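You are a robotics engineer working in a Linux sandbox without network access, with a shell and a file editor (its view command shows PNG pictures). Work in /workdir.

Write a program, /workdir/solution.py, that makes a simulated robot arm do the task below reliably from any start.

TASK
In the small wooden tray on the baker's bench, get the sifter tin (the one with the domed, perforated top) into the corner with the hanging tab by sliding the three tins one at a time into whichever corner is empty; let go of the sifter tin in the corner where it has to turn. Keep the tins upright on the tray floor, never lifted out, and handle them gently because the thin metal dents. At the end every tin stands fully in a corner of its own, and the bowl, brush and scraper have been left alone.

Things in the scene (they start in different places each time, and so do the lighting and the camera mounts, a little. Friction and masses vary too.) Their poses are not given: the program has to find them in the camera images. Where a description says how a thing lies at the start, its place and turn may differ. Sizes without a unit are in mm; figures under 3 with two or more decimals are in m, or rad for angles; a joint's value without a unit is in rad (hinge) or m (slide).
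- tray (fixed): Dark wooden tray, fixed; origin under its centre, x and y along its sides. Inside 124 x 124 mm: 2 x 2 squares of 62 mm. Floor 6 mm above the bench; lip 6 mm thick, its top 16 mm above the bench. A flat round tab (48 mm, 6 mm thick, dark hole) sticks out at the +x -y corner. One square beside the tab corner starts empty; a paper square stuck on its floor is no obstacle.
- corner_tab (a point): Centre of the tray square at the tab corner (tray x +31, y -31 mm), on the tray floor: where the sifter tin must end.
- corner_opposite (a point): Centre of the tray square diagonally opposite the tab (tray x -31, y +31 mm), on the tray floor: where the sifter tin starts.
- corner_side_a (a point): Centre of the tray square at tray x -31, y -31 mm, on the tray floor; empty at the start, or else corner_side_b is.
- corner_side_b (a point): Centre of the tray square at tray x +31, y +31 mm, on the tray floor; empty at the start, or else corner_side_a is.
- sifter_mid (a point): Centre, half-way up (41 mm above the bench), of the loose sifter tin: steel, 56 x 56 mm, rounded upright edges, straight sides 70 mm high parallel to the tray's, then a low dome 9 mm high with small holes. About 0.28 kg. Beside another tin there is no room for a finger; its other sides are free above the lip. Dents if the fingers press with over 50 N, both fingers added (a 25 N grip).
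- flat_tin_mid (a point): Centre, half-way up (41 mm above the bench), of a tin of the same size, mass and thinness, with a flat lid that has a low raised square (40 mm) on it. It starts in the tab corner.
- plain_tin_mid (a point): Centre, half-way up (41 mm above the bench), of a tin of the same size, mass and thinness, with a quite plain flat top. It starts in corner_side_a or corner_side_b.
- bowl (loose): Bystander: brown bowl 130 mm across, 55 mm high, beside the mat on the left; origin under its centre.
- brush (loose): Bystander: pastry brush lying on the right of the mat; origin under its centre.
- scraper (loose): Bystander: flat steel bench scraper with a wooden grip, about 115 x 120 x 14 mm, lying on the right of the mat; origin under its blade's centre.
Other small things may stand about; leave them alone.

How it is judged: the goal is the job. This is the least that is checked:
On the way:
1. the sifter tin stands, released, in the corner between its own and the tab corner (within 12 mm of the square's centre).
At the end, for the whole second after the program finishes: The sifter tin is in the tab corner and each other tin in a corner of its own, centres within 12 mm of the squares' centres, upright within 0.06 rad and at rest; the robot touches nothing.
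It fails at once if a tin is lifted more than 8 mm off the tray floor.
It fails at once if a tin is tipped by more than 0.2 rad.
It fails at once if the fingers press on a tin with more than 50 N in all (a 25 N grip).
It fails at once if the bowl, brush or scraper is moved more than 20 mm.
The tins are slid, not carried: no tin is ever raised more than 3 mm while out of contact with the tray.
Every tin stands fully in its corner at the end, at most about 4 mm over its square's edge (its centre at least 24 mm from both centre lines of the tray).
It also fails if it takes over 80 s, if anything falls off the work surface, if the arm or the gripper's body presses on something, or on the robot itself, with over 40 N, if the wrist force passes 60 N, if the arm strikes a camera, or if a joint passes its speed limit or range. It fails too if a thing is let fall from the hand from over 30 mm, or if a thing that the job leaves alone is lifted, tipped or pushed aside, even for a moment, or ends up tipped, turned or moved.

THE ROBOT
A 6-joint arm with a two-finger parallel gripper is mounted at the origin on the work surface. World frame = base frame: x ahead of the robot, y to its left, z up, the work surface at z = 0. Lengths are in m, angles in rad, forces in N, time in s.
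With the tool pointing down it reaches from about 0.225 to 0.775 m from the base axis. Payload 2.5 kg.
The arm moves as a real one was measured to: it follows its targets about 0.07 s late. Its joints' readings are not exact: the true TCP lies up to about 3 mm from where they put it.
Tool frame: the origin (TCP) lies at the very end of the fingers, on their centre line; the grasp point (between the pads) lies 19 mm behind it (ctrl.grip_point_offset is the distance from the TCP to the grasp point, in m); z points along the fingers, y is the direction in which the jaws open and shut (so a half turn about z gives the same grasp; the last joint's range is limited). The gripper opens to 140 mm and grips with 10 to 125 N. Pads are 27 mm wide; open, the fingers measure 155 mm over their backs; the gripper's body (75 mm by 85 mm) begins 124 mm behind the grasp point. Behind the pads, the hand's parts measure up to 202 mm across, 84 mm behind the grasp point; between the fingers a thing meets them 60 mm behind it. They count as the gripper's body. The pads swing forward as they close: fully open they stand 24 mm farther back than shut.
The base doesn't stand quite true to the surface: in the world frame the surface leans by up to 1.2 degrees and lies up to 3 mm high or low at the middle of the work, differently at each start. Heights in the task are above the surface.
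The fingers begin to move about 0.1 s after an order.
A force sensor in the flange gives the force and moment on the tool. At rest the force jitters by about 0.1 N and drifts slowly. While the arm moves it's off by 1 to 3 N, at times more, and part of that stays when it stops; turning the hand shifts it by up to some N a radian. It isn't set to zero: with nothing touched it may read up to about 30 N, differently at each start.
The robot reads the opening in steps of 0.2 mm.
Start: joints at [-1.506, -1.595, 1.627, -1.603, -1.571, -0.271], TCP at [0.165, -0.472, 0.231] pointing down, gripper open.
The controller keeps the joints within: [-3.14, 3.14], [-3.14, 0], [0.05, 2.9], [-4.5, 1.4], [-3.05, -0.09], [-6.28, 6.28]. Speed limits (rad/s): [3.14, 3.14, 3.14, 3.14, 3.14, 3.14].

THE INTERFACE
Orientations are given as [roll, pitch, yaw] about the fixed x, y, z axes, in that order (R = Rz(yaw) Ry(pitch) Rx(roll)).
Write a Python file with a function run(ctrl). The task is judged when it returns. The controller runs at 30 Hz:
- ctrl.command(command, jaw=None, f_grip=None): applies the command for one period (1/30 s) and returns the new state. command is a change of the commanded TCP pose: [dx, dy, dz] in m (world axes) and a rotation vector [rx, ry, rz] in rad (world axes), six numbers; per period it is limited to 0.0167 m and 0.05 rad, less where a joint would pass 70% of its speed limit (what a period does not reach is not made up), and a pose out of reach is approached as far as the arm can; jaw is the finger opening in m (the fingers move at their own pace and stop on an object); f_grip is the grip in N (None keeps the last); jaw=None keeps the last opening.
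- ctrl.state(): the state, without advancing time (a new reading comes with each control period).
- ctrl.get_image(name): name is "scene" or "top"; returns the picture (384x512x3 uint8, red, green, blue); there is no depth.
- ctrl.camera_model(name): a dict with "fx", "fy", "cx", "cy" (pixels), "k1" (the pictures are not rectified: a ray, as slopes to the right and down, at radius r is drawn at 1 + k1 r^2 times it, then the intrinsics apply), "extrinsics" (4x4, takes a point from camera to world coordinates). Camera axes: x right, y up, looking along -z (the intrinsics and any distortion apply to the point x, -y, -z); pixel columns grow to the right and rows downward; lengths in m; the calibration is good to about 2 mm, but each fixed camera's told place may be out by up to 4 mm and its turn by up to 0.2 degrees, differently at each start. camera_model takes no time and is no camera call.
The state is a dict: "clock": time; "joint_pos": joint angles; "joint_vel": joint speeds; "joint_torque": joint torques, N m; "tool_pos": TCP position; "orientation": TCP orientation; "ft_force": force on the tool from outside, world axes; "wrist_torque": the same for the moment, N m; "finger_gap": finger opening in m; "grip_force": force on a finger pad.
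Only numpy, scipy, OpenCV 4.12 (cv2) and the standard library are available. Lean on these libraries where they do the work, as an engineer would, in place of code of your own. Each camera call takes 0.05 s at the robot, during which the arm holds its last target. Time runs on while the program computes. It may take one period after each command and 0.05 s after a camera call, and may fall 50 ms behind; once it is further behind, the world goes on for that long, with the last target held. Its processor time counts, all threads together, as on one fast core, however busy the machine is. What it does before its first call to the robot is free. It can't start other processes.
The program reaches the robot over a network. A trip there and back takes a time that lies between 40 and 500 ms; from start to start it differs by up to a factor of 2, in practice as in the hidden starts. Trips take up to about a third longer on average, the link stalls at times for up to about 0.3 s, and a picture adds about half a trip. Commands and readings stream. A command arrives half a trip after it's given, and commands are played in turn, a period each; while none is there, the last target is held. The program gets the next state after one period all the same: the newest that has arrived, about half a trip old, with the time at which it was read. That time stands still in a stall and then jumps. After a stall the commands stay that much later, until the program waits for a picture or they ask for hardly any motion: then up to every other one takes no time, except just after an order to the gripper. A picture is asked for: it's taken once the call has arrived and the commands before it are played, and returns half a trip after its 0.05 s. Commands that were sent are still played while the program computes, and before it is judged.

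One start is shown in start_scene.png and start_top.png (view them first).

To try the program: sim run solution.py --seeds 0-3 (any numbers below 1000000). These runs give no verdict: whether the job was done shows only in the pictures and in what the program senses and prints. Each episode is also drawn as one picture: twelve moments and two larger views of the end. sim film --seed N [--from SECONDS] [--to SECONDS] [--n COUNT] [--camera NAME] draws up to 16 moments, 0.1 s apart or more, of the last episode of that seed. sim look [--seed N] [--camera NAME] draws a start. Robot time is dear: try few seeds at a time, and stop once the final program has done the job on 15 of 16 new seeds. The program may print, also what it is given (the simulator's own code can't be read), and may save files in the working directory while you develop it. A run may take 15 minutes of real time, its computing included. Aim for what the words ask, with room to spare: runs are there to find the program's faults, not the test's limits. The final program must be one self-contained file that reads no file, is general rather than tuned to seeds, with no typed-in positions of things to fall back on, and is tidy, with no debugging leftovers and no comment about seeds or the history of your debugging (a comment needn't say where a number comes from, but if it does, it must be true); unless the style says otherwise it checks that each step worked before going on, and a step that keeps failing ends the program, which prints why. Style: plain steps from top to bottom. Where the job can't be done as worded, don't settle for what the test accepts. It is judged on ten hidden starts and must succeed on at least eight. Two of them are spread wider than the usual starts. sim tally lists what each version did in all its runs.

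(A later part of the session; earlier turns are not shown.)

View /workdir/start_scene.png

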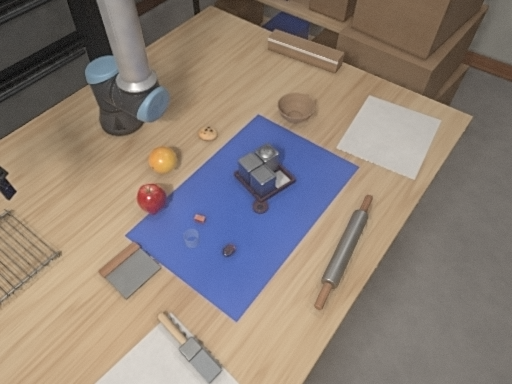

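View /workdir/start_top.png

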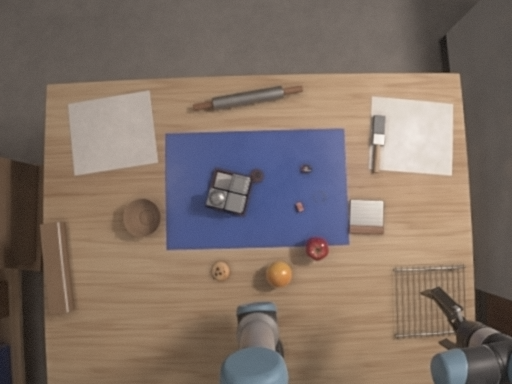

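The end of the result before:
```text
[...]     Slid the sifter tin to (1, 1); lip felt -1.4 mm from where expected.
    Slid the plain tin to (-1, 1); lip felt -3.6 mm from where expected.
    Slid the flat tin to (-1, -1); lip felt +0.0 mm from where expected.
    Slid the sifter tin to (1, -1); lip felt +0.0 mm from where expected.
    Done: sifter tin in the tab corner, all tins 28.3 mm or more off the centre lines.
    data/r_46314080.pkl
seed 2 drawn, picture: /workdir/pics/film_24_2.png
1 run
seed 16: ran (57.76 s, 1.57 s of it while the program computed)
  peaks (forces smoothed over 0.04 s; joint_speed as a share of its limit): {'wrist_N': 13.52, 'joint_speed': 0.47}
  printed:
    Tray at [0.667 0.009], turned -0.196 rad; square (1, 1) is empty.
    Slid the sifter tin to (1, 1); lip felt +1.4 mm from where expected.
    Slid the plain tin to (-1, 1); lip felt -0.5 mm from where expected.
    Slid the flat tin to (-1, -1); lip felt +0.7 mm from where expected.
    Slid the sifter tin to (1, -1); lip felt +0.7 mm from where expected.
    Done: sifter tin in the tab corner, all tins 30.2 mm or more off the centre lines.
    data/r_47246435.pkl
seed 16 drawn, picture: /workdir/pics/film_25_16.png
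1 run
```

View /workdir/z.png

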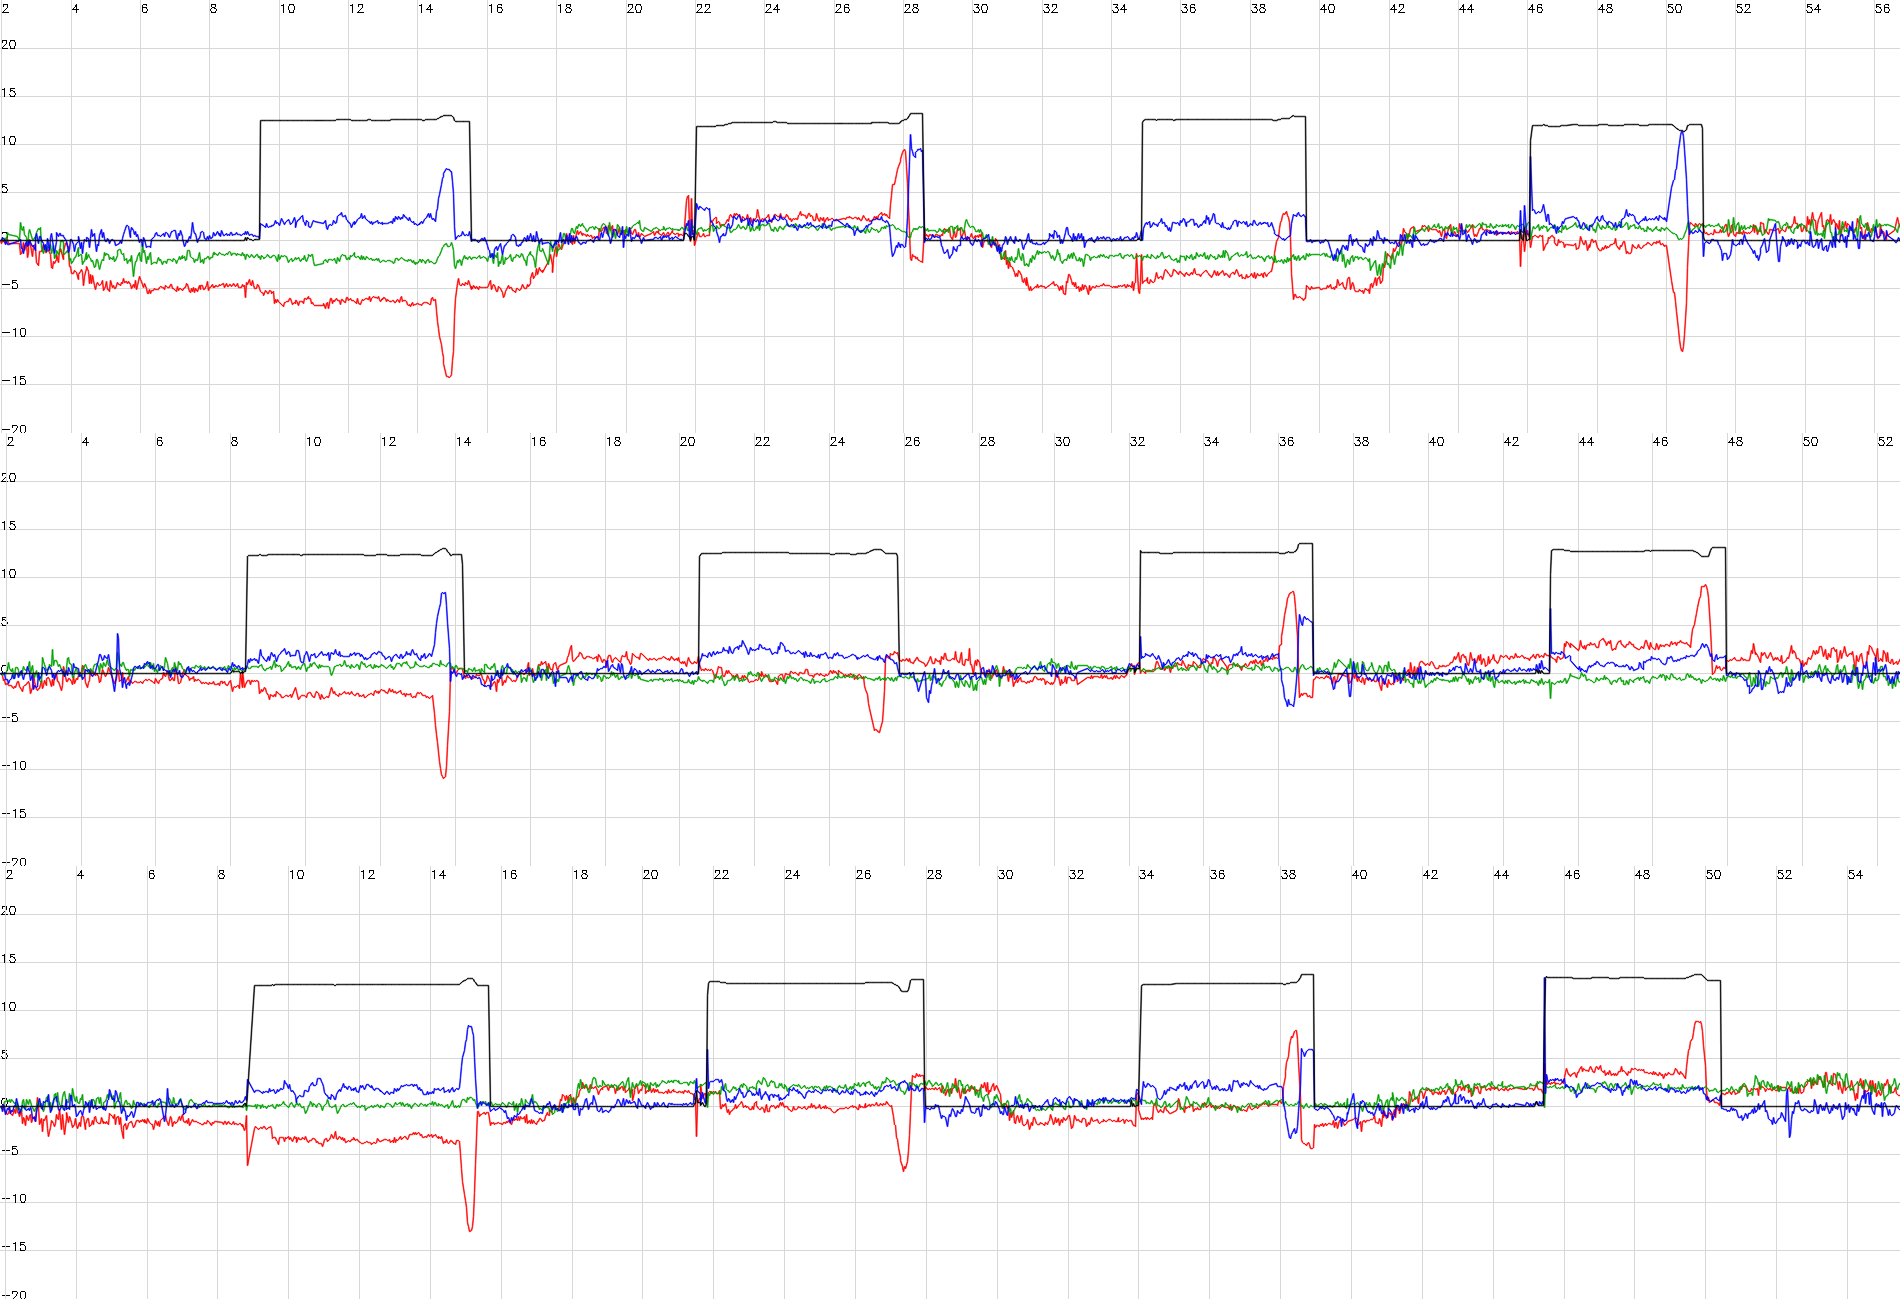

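```bash
cd /workdir; f=$(sim film --seed 16 --from 45.0 --to 45.5 --n 6 --camera scene | grep -o '/workdir.*png'); python3 -c "
import cv2;a=cv2.imread('$f');print(a.shape);cv2.imwrite('z.png',cv2.resize(a,None,fx=1.6,fy=1.6,interpolation=cv2.INTER_CUBIC))"
```

View /workdir/z.png

View /workdir/pics/film_23_8.png

```text
(600, 1200, 3)
```

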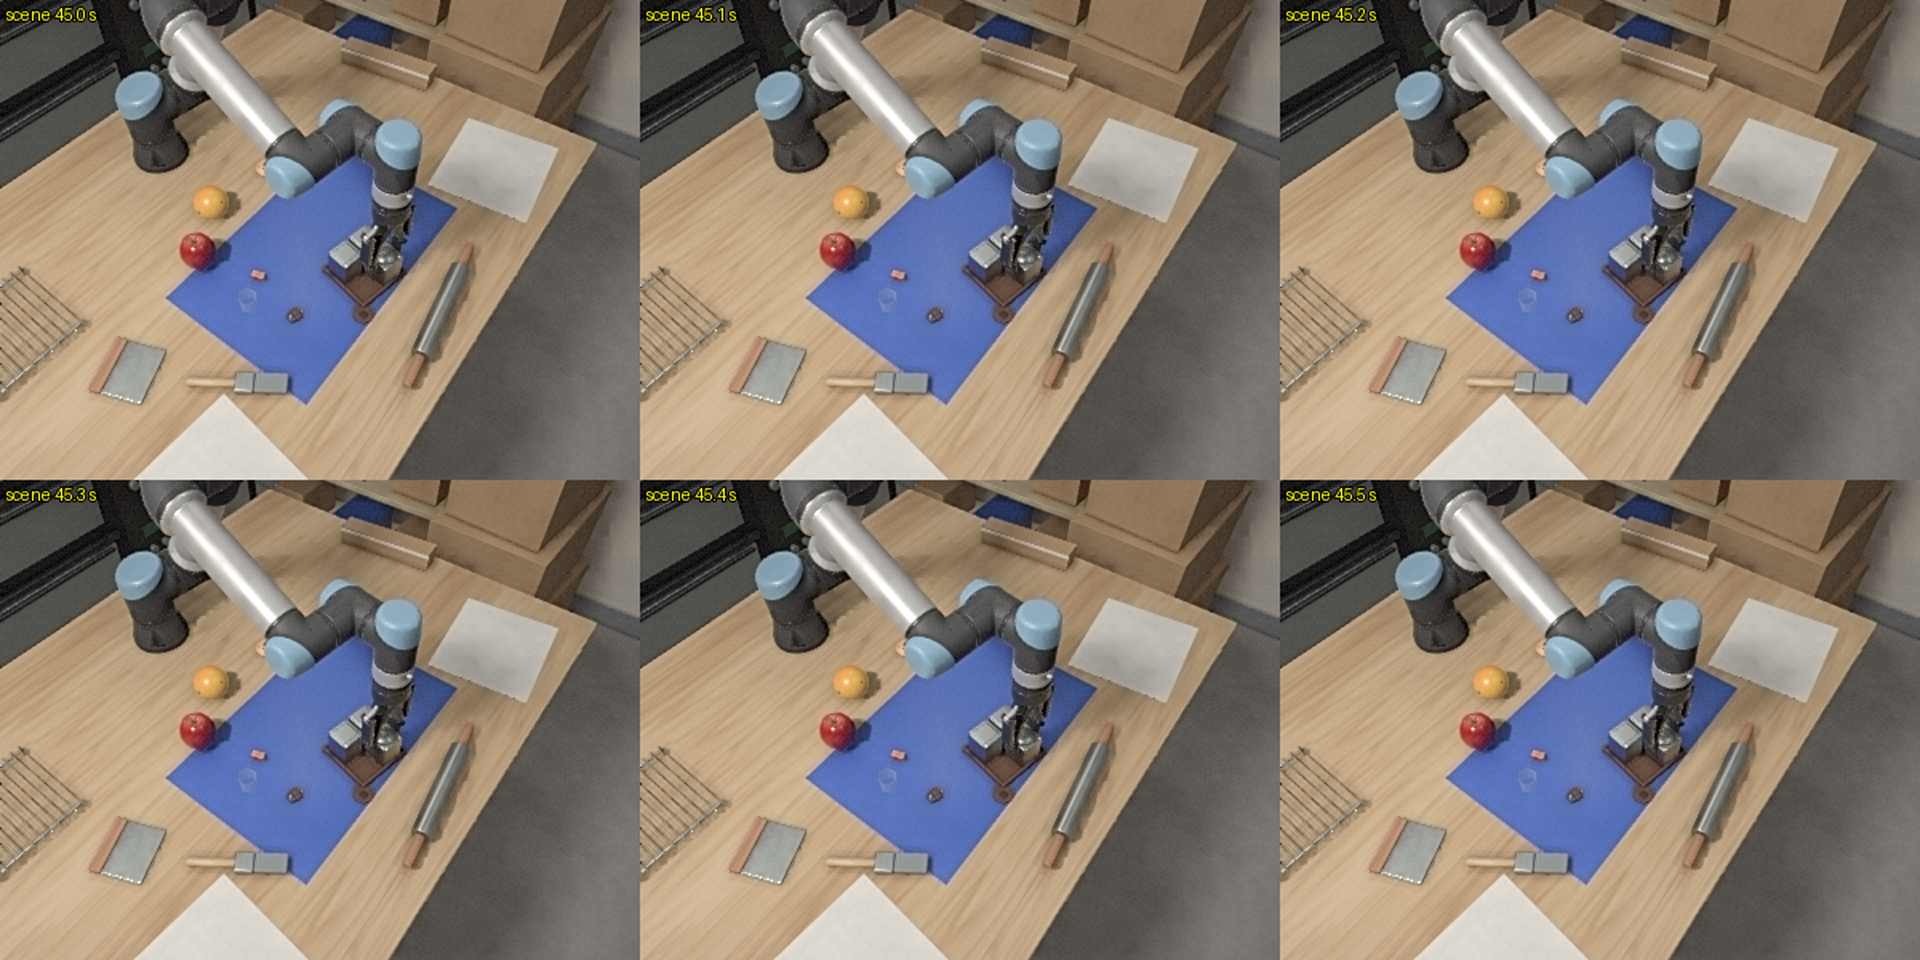

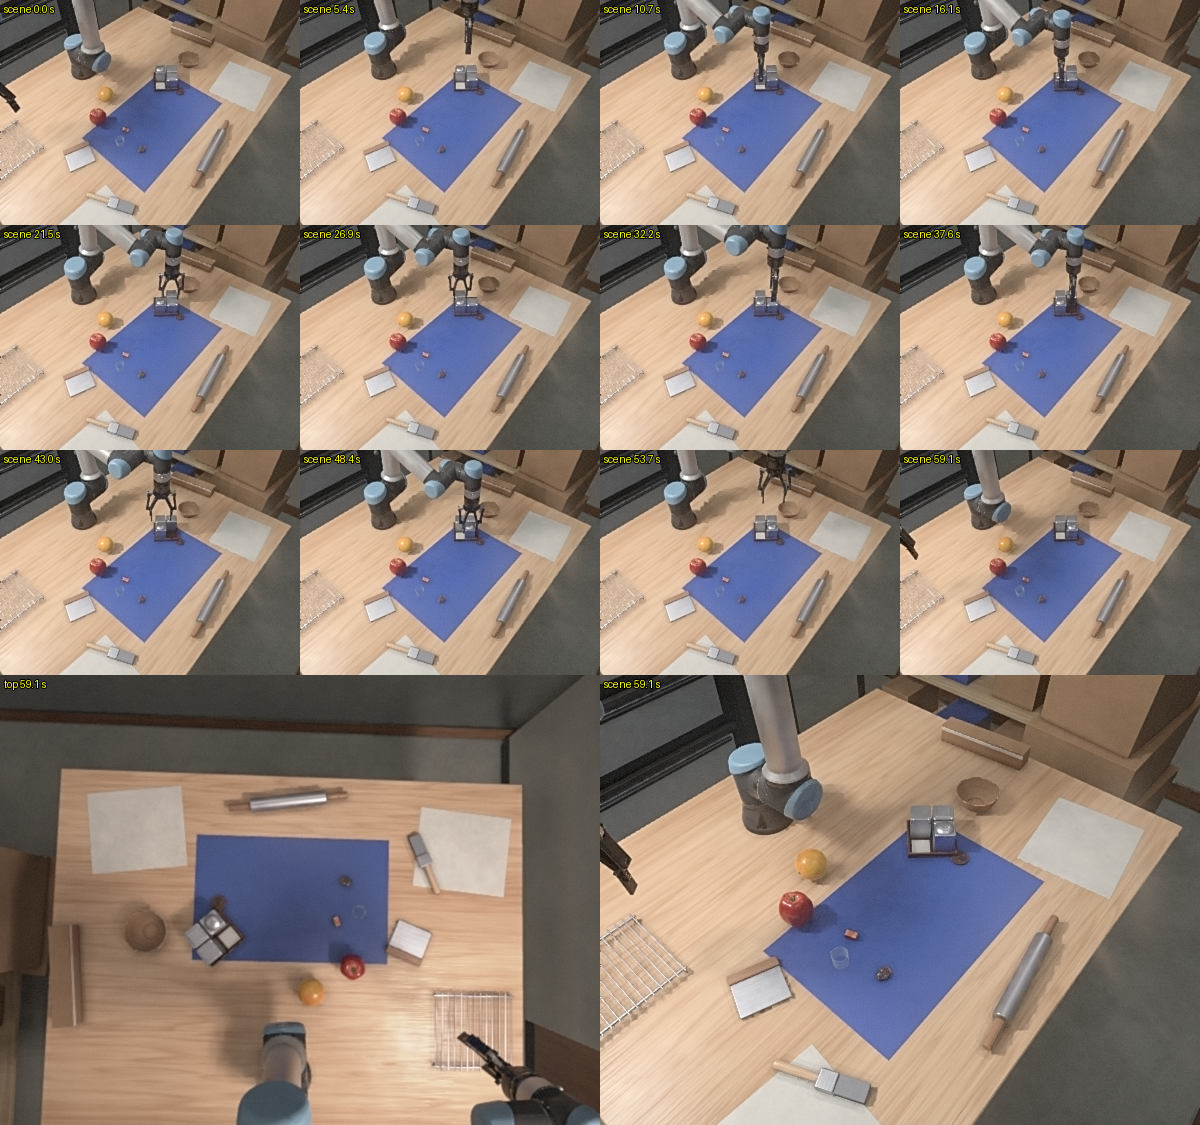

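```bash
cd /workdir; sim run solution.py --seeds 100-105 | tee f1.txt
```

```bash
cd /workdir; sed -n '/- moving/,$p' solution.py
```

```text
seed 100: ran (56.47 s, 1.41 s of it while the program computed)
  peaks (forces smoothed over 0.04 s; joint_speed as a share of its limit): {'wrist_N': 12.22, 'joint_speed': 0.47}
  printed:
    Tray at [ 0.59  -0.042], turned -0.202 rad; square (-1, -1) is empty.
    Slid the sifter tin to (-1, -1); lip felt -0.3 mm from where expected.
    Slid the plain tin to (-1, 1); lip felt +0.7 mm from where expected.
    Slid the flat tin to (1, 1); lip felt +0.2 mm from where expected.
    Slid the sifter tin to (1, -1); lip felt +0.1 mm from where expected.
    Done: sifter tin in the tab corner, all tins 30.1 mm or more off the centre lines.
seed 101: ran (55.79 s, 1.37 s of it while the program computed)
  peaks (forces smoothed over 0.04 s; joint_speed as a share of its limit): {'wrist_N': 10.45, 'joint_speed': 0.47}
  printed:
    Tray at [ 0.574 -0.043], turned -0.248 rad; square (-1, -1) is empty.
    Slid the sifter tin to (-1, -1); lip felt +2.3 mm from where expected.
    Slid the plain tin to (-1, 1); lip felt +1.0 mm from where expected.
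    Slid the flat tin to (1, 1); lip felt -0.3 mm from where expected.
    Slid the sifter tin to (1, -1); lip felt -0.5 mm from where expected.
    Done: sifter tin in the tab corner, all tins 29.8 mm or more off the centre lines.
seed 102: ran (58.49 s, 1.42 s of it while the program computed)
  peaks (forces smoothed over 0.04 s; joint_speed as a share of its limit): {'wrist_N': 13.11, 'joint_speed': 0.47}
  printed:
    Tray at [ 0.615 -0.012], turned -0.168 rad; square (-1, -1) is empty.
    Slid the sifter tin to (-1, -1); lip felt +3.3 mm from where expected.
    Slid the plain tin to (-1, 1); lip felt +0.9 mm from where expected.
    Slid the flat tin to (1, 1); lip felt +0.7 mm from where expected.
    Slid the sifter tin to (1, -1); lip felt +0.6 mm from where expected.
    Done: sifter tin in the tab corner, all tins 29.4 mm or more off the centre lines.
seed 103: ran (55.17 s, 1.36 s of it while the program computed)
  peaks (forces smoothed over 0.04 s; joint_speed as a share of its limit): {'wrist_N': 13.98, 'joint_speed': 0.49}
  printed:
    Tray at [0.478 0.004], turned 0.517 rad; square (1, 1) is empty.
    Slid the sifter tin to (1, 1); lip felt -2.1 mm from where expected.
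    Slid the plain tin to (-1, 1); lip felt -1.7 mm from where expected.
    Slid the flat tin to (-1, -1); lip felt +0.4 mm from where expected.
    Slid the sifter tin to (1, -1); lip felt +0.3 mm from where expected.
    Done: sifter tin in the tab corner, all tins 30.1 mm or more off the centre lines.
seed 104: ran (55.63 s, 1.39 s of it while the program computed)
  peaks (forces smoothed over 0.04 s; joint_speed as a share of its limit): {'wrist_N': 12.29, 'joint_speed': 0.55}
  printed:
    Tray at [ 0.499 -0.057], turned -0.768 rad; square (1, 1) is empty.
    Slid the sifter tin to (1, 1); lip felt +1.6 mm from where expected.
    Slid the plain tin to (-1, 1); lip felt -1.6 mm from where expected.
    Slid the flat tin to (-1, -1); lip felt +0.9 mm from where expected.
    Slid the sifter tin to (1, -1); lip felt +0.7 mm from where expected.
    Done: sifter tin in the tab corner, all tins 30.1 mm or more off the centre lines.
seed 105: ran (54.66 s, 1.52 s of it while the program computed)
  peaks (forces smoothed over 0.04 s; joint_speed as a share of its limit): {'wrist_N': 17.59, 'joint_speed': 0.48}
  printed:
    Tray at [0.499 0.084], turned -0.025 rad; square (1, 1) is empty.
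    Slid the sifter tin to (1, 1); lip felt -0.9 mm from where expected.
    Slid the plain tin to (-1, 1); lip felt -5.4 mm from where expected.
    Slid the flat tin to (-1, -1); lip felt +0.8 mm from where expected.
    Slid the sifter tin to (1, -1); lip felt +0.5 mm from where expected.
    Done: sifter tin in the tab corner, all tins 30.1 mm or more off the centre lines.
seed 100 drawn, picture: /workdir/pics/film_31_100.png
seed 101 drawn, picture: /workdir/pics/film_31_101.png
seed 102 drawn, picture: /workdir/pics/film_31_102.png
seed 103 drawn, picture: /workdir/pics/film_31_103.png
seed 104 drawn, picture: /workdir/pics/film_31_104.png
seed 105 drawn, picture: /workdir/pics/film_31_105.png
6 run
```

```text
# ---------------------------------------------------------------- moving

class Arm:
    """Keeps account of the commanded pose of the downward-pointing tool."""

    def __init__(self, ctrl):
        self.ctrl = ctrl
        self.state = ctrl.state()
        self.target = np.array(self.state["tool_pos"])
        self.yaw = self.start_yaw = self.state["orientation"][2]
        self.force_zero = np.array(self.state["ft_force"])

    @property
    def force(self):
        return self.state["ft_force"] - self.force_zero

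    def step(self, shift=(0, 0, 0), spin=0.0, jaw=None):
        self.state = self.ctrl.command([*shift, 0, 0, spin], jaw=jaw, f_grip=GRIP_FORCE)
        self.target = self.target + shift
        self.yaw += spin

    def wait(self, seconds):
        """Hold still for this long by the robot's clock; returns the mean force reading."""
        end, readings = self.state["clock"] + seconds, []
        while self.state["clock"] < end:
            self.step()
            readings.append(self.state["ft_force"])
        return np.mean(readings, 0)

    def wait_until(self, condition, complaint):
        end = self.state["clock"] + 2.5
        while not condition(self.state):
            if self.state["clock"] > end:
                raise StepFailed(complaint)
            self.step()

    def zero_force(self):
        self.force_zero = self.wait(0.2)

    def move(self, goal, yaw=None, speed=0.25, jaw=None, guarded=False):
        """Move smoothly in a line. A guarded move returns False as soon as it meets something."""
        shift = goal - self.target
        spin = 0.0
        if yaw is not None:     # of the equal grasps, take the one nearest the starting yaw
            spin = yaw - np.pi * np.round((yaw - self.start_yaw) / np.pi) - self.yaw
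        distance = np.linalg.norm(shift)
        seconds = max(distance / speed, 2.2 * np.sqrt(distance), abs(spin) / 0.9, 0.3)
        progress = (1 - np.cos(np.linspace(0, np.pi, int(seconds / PERIOD) + 2))) / 2
        for share in np.diff(progress):
            self.step(share * shift, share * spin, jaw)
            if guarded and np.linalg.norm(self.force) > BLOCKED_FORCE:
                return False
        self.wait_until(lambda state: np.linalg.norm(state["tool_pos"] - goal) < 0.001,
                        f"the arm did not reach {np.round(goal, 3)}")
        return True

    def ease_jaw(self, opening):
        start = self.state["finger_gap"]
        for jaw in np.linspace(start, opening, int(abs(opening - start) / 0.0012) + 2):
            self.step(jaw=jaw)


def grip_tin(arm, place, ahead):
    """Come down round the tin at place and grip it, the jaws closing along ahead."""
    arm.move(np.r_[place, CLEAR_Z], yaw=np.arctan2(ahead[1], ahead[0]) + np.pi / 2, jaw=OPEN_JAW)
    arm.zero_force()
    if not arm.move(np.r_[place + GRIP_LEAD * ahead, GRIP_Z], speed=0.06, guarded=True):
        raise StepFailed("the fingers met something on the way down")
    arm.zero_force()
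    arm.ease_jaw(TIN - 0.008)
    arm.wait_until(lambda state: abs(state["finger_gap"] - TIN) < 0.004 and state["grip_force"] > GRIP_FORCE / 2,
                   "the fingers did not close on a tin")
    arm.wait(0.2)


def slide_tin(arm, place, ahead, doubt):
    """Slide the held tin past place to the lip, then back to the middle of its square.

    Returns how far beyond its expected position the lip was felt.
    """
    axes = np.array([[*ahead, 0], [-ahead[1], ahead[0], 0], [0, 0, 1]])
    lip = place @ ahead + PLAY
    deadline = arm.state["clock"] + 15
    drags = []
    while True:
        along, sideways, upward = axes @ arm.force
        reached, ordered = arm.state["tool_pos"] @ axes[0] - lip, arm.target @ axes[0] - lip
        if reached < -doubt:
            drags.append(-along)
        elif -along > np.median(drags) + LIP_FORCE:
            lasting = (arm.force_zero - arm.wait(0.15)) @ axes[0]
            if lasting > np.median(drags) + LIP_FORCE:
                break
        if -along > BLOCKED_FORCE or arm.state["clock"] > deadline:
            raise StepFailed(f"the tin stuck {-reached * 1000:.0f} mm short of the lip")
        if reached > doubt + 2 * PLAY:
            raise StepFailed("the tin did not meet the tray's lip")
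        speed = np.interp(ordered, [-doubt - 0.005, -doubt], [SLIDE_SPEED, FEEL_SPEED])
        if ordered - reached > 0.001 + 0.25 * speed:
            speed = 0.0     # do not run ahead of the readings when the link is slow
        give = np.array([sideways - np.clip(sideways, -2, 2), upward - FLOOR_FORCE])
        arm.step(np.r_[speed, np.clip(0.0004 * give, -0.003, 0.003)] @ axes * PERIOD)
    arm.move(arm.target + (reached - ordered - PLAY) * axes[0])
    return reached


def release_tin(arm):
    """Open the fingers, slowly at first, and rise clear of the tins."""
    arm.ease_jaw(min(arm.state["finger_gap"] + 0.008, OPEN_JAW))
    arm.step(jaw=OPEN_JAW)
    arm.wait_until(lambda state: state["finger_gap"] > OPEN_JAW - 0.01, "the fingers did not open")
    arm.move(np.r_[arm.target[:2], max(arm.target[2], CLEAR_Z)], speed=0.11)


# ---------------------------------------------------------------- the job

def run(ctrl):
    arm = Arm(ctrl)
    home = arm.target
    try:
        tray, camera_poses, empty = find_tray(ctrl)
        middle, to_world = tray[:2], turn(tray[2])
        print(f"Tray at {middle.round(3)}, turned {tray[2]:.3f} rad; square {empty} is empty.")
        other_side = SIDE_A if empty == SIDE_B else SIDE_B
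        slides = [("sifter", OPPOSITE, empty, LIP_DOUBT),
                  ("plain", other_side, OPPOSITE, LIP_DOUBT),
                  ("flat", TAB, other_side, LIP_DOUBT_FELT),
                  ("sifter", empty, TAB, LIP_DOUBT_FELT)]

        first_yaw = tray[2] + (np.pi / 2 if empty == SIDE_B else 0)
        arm.move(np.r_[middle, home[2]], yaw=first_yaw, jaw=OPEN_JAW)
        for name, source, goal, doubt in slides:
            ahead = to_world @ np.subtract(goal, source) / 2
            start = middle + to_world @ centre_of(source)
            try:
                grip_tin(arm, start, ahead)
            except StepFailed as failure:
                print(f"Trying the {name} tin again: {failure}.")
                release_tin(arm)
                grip_tin(arm, start, ahead)
            lip_error = slide_tin(arm, middle + to_world @ centre_of(goal), ahead, doubt)
            release_tin(arm)
            middle = middle + lip_error * ahead
            print(f"Slid the {name} tin to {goal}; lip felt {lip_error * 1000:+.1f} mm from where expected.")

        arm.move(np.r_[arm.target[:2], home[2]], speed=0.15)
        arm.move(home)
        check_result(ctrl, camera_poses, empty)
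    except StepFailed as failure:
        print(f"Stopped: {failure}.")
        with contextlib.suppress(StepFailed):
            release_tin(arm)
```

```bash
cd /workdir; sim run solution.py --seeds 106-110 > f2.txt; sim run solution.py --seeds 111-115 > f3.txt; cat f2.txt f3.txt | grep -v drawn | sed 's/(forces.*limit)//'
python3 -c "
import cv2,glob,numpy as np
T=[cv2.imread(glob.glob(f'pics/film_*_{s}.png')[0])[760:1100,660:1130] for s in range(100,116)]
cv2.imwrite('z.png',np.vstack([np.hstack(T[i*4:i*4+4]) for i in range(4)]))"; sim tally
```

View /workdir/z.png

```text
seed 106: ran (55.28 s, 1.34 s of it while the program computed)
  peaks : {'wrist_N': 12.75, 'joint_speed': 0.48}
  printed:
    Tray at [ 0.602 -0.091], turned 0.234 rad; square (1, 1) is empty.
    Slid the sifter tin to (1, 1); lip felt -0.1 mm from where expected.
    Slid the plain tin to (-1, 1); lip felt -1.0 mm from where expected.
    Slid the flat tin to (-1, -1); lip felt -0.4 mm from where expected.
    Slid the sifter tin to (1, -1); lip felt -0.5 mm from where expected.
    Done: sifter tin in the tab corner, all tins 29.7 mm or more off the centre lines.
seed 107: ran (55.96 s, 1.38 s of it while the program computed)
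  peaks : {'wrist_N': 13.31, 'joint_speed': 0.49}
  printed:
    Tray at [ 0.489 -0.095], turned 0.192 rad; square (-1, -1) is empty.
    Slid the sifter tin to (-1, -1); lip felt -1.8 mm from where expected.
    Slid the plain tin to (-1, 1); lip felt +1.2 mm from where expected.
    Slid the flat tin to (1, 1); lip felt -0.1 mm from where expected.
    Slid the sifter tin to (1, -1); lip felt +0.2 mm from where expected.
    Done: sifter tin in the tab corner, all tins 30.0 mm or more off the centre lines.
seed 108: ran (55.29 s, 1.39 s of it while the program computed)
  peaks : {'wrist_N': 17.34, 'joint_speed': 0.48}
  printed:
    Tray at [ 0.491 -0.023], turned -0.151 rad; square (1, 1) is empty.
    Slid the sifter tin to (1, 1); lip felt +0.1 mm from where expected.
    Slid the plain tin to (-1, 1); lip felt -0.2 mm from where expected.
    Slid the flat tin to (-1, -1); lip felt +0.8 mm from where expected.
    Slid the sifter tin to (1, -1); lip felt +0.6 mm from where expected.
    Done: sifter tin in the tab corner, all tins 30.4 mm or more off the centre lines.
seed 109: ran (56.93 s, 1.27 s of it while the program computed)
  peaks : {'wrist_N': 16.97, 'joint_speed': 0.48}
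  printed:
    Tray at [ 0.505 -0.02 ], turned -0.130 rad; square (1, 1) is empty.
    Slid the sifter tin to (1, 1); lip felt +0.2 mm from where expected.
    Slid the plain tin to (-1, 1); lip felt +0.2 mm from where expected.
    Slid the flat tin to (-1, -1); lip felt +0.5 mm from where expected.
    Slid the sifter tin to (1, -1); lip felt +0.5 mm from where expected.
    Done: sifter tin in the tab corner, all tins 30.6 mm or more off the centre lines.
seed 110: ran (55.69 s, 1.48 s of it while the program computed)
  peaks : {'wrist_N': 12.86, 'joint_speed': 0.59}
  printed:
    Tray at [0.536 0.045], turned 0.451 rad; square (-1, -1) is empty.
    Slid the sifter tin to (-1, -1); lip felt -0.9 mm from where expected.
    Slid the plain tin to (-1, 1); lip felt +0.9 mm from where expected.
    Slid the flat tin to (1, 1); lip felt +0.3 mm from where expected.
    Slid the sifter tin to (1, -1); lip felt +0.5 mm from where expected.
    Done: sifter tin in the tab corner, all tins 29.6 mm or more off the centre lines.
5 run
seed 111: ran (57.18 s, 1.34 s of it while the program computed)
  peaks : {'wrist_N': 16.5, 'joint_speed': 0.49}
  printed:
    Tray at [ 0.511 -0.024], turned 0.036 rad; square (1, 1) is empty.
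    Slid the sifter tin to (1, 1); lip felt -0.0 mm from where expected.
    Slid the plain tin to (-1, 1); lip felt +1.1 mm from where expected.
    Slid the flat tin to (-1, -1); lip felt +0.5 mm from where expected.
    Slid the sifter tin to (1, -1); lip felt +0.4 mm from where expected.
    Done: sifter tin in the tab corner, all tins 30.7 mm or more off the centre lines.
seed 112: ran (56.39 s, 1.54 s of it while the program computed)
  peaks : {'wrist_N': 12.68, 'joint_speed': 0.5}
  printed:
    Tray at [0.432 0.185], turned -0.371 rad; square (1, 1) is empty.
    Slid the sifter tin to (1, 1); lip felt -1.9 mm from where expected.
    Slid the plain tin to (-1, 1); lip felt -1.2 mm from where expected.
    Slid the flat tin to (-1, -1); lip felt +0.5 mm from where expected.
    Slid the sifter tin to (1, -1); lip felt +0.5 mm from where expected.
    Done: sifter tin in the tab corner, all tins 29.3 mm or more off the centre lines.
seed 113: ran (55.14 s, 1.3 s of it while the program computed)
  peaks : {'wrist_N': 26.33, 'joint_speed': 0.49}
  printed:
    Tray at [ 0.471 -0.178], turned -0.223 rad; square (1, 1) is empty.
    Slid the sifter tin to (1, 1); lip felt +0.2 mm from where expected.
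    Slid the plain tin to (-1, 1); lip felt -3.2 mm from where expected.
    Slid the flat tin to (-1, -1); lip felt +0.4 mm from where expected.
    Slid the sifter tin to (1, -1); lip felt +0.2 mm from where expected.
    Done: sifter tin in the tab corner, all tins 29.8 mm or more off the centre lines.
seed 114: ran (53.29 s, 1.25 s of it while the program computed)
  peaks : {'wrist_N': 11.73, 'joint_speed': 0.49}
  printed:
    Tray at [ 0.457 -0.217], turned 0.190 rad; square (1, 1) is empty.
    Slid the sifter tin to (1, 1); lip felt -0.8 mm from where expected.
    Slid the plain tin to (-1, 1); lip felt -2.3 mm from where expected.
    Slid the flat tin to (-1, -1); lip felt +0.2 mm from where expected.
    Slid the sifter tin to (1, -1); lip felt +0.2 mm from where expected.
    Done: sifter tin in the tab corner, all tins 30.0 mm or more off the centre lines.
seed 115: ran (57.71 s, 1.52 s of it while the program computed)
  peaks : {'wrist_N': 12.79, 'joint_speed': 0.48}
  printed:
    Tray at [0.545 0.076], turned 0.137 rad; square (-1, -1) is empty.
    Slid the sifter tin to (-1, -1); lip felt +0.8 mm from where expected.
    Slid the plain tin to (-1, 1); lip felt +0.2 mm from where expected.
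    Slid the flat tin to (1, 1); lip felt +0.6 mm from where expected.
    Slid the sifter tin to (1, -1); lip felt +0.6 mm from where expected.
    Done: sifter tin in the tab corner, all tins 29.4 mm or more off the centre lines.
5 run
version 1, grab.py: 4 runs, on seeds 0-3; peak wrist force 0 N, highest fall 0 mm, largest shift of a thing to be left alone 0 mm
version 2, grab.py: 16 runs, on seeds 4-19; peak wrist force 0 N, highest fall 0 mm, largest shift of a thing to be left alone 0 mm
version 3, logged.py: 2 runs, on seeds 0-1; peak wrist force 19 N, highest fall 0 mm, largest shift of a thing to be left alone 0 mm
version 4, logged.py: 3 runs, on seeds 2,8,16; peak wrist force 16 N, highest fall 0 mm, largest shift of a thing to be left alone 0 mm
version 5, solution.py as it stands: 16 runs, on seeds 100-115; peak wrist force 26 N, highest fall 0 mm, largest shift of a thing to be left alone 0 mm
```

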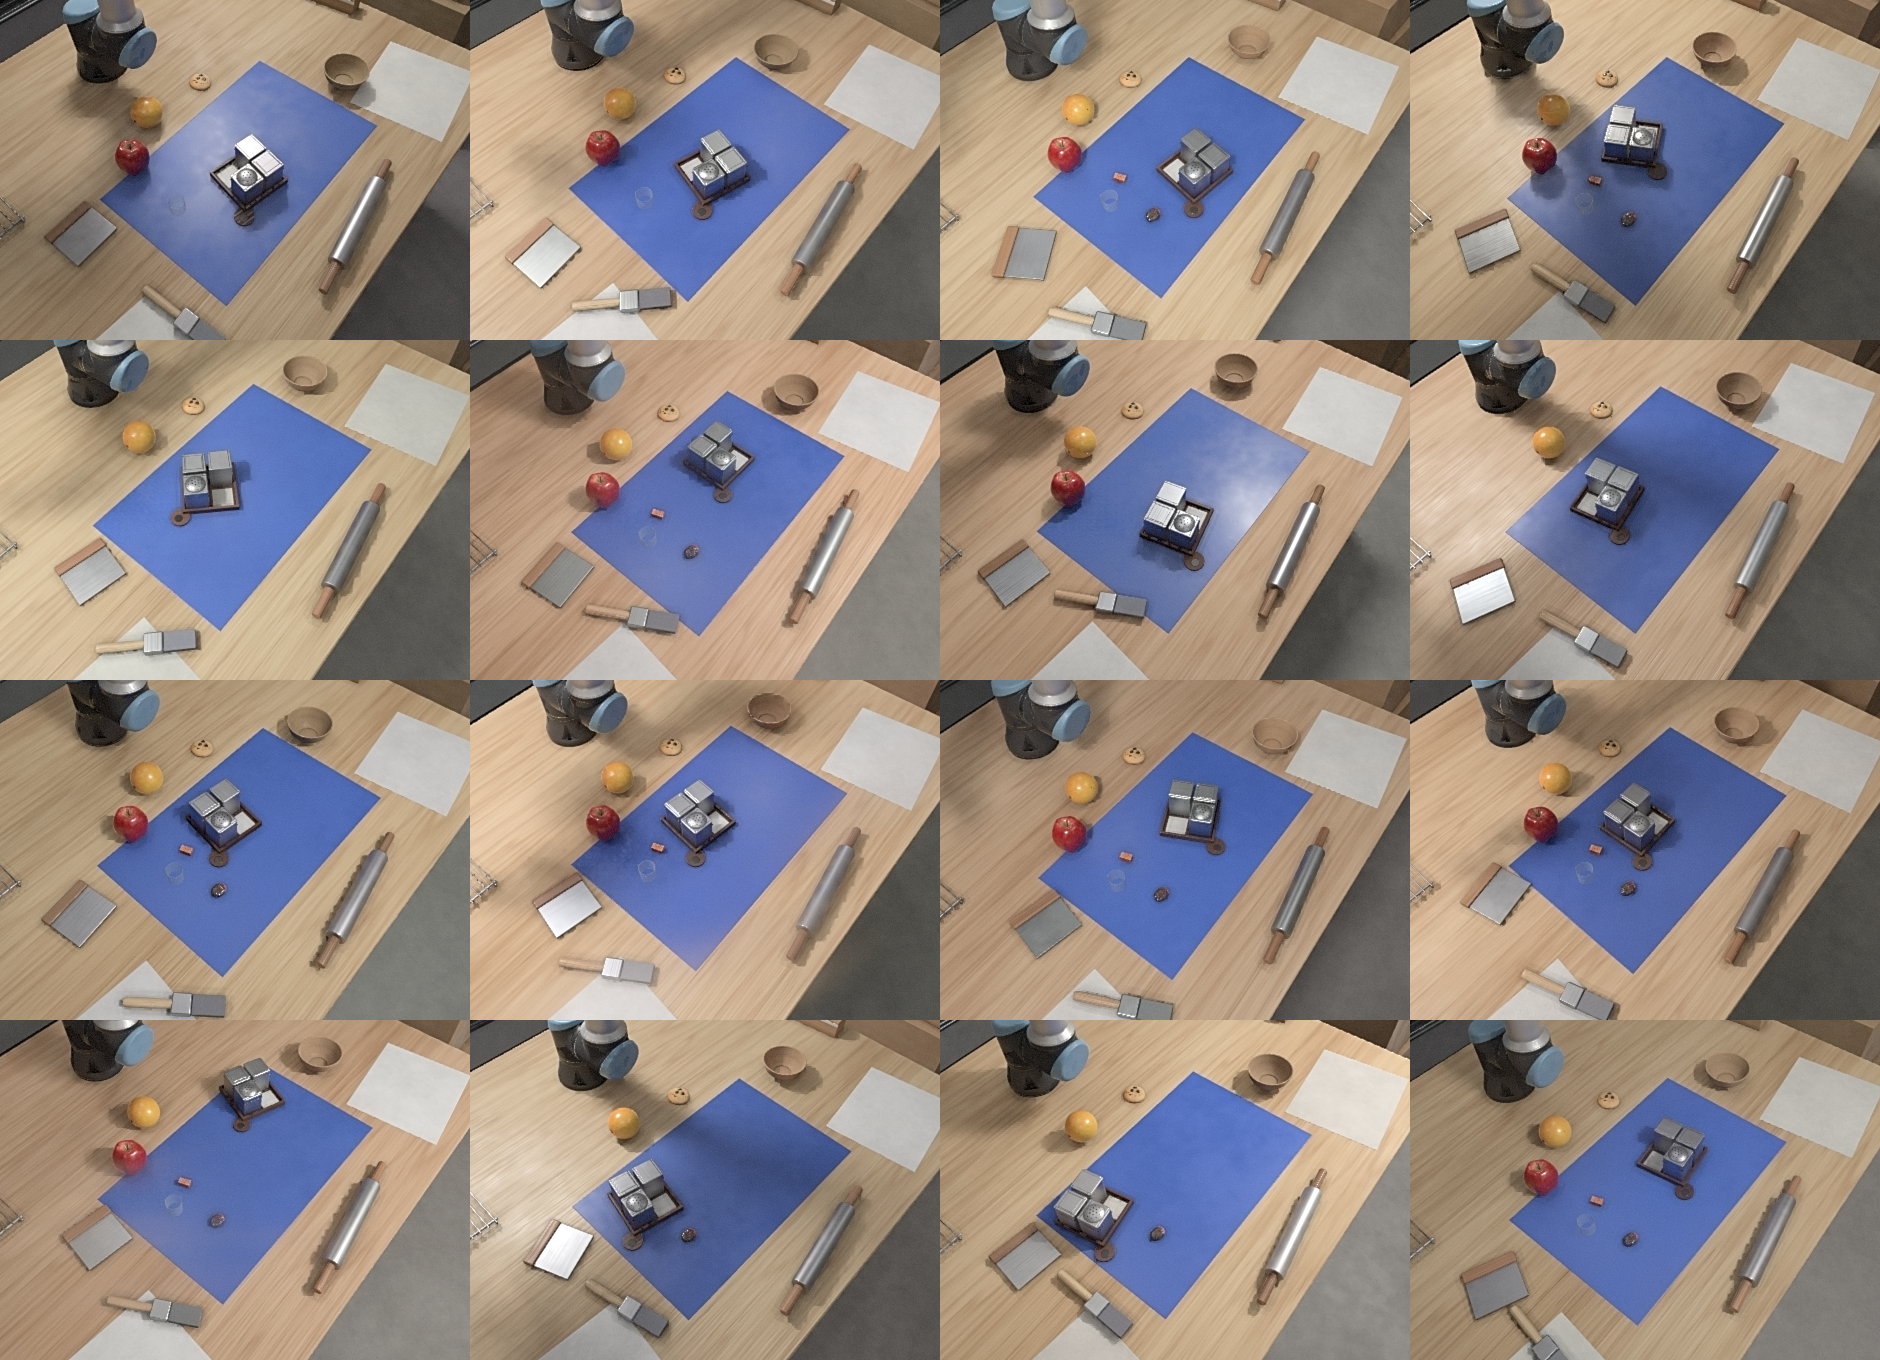

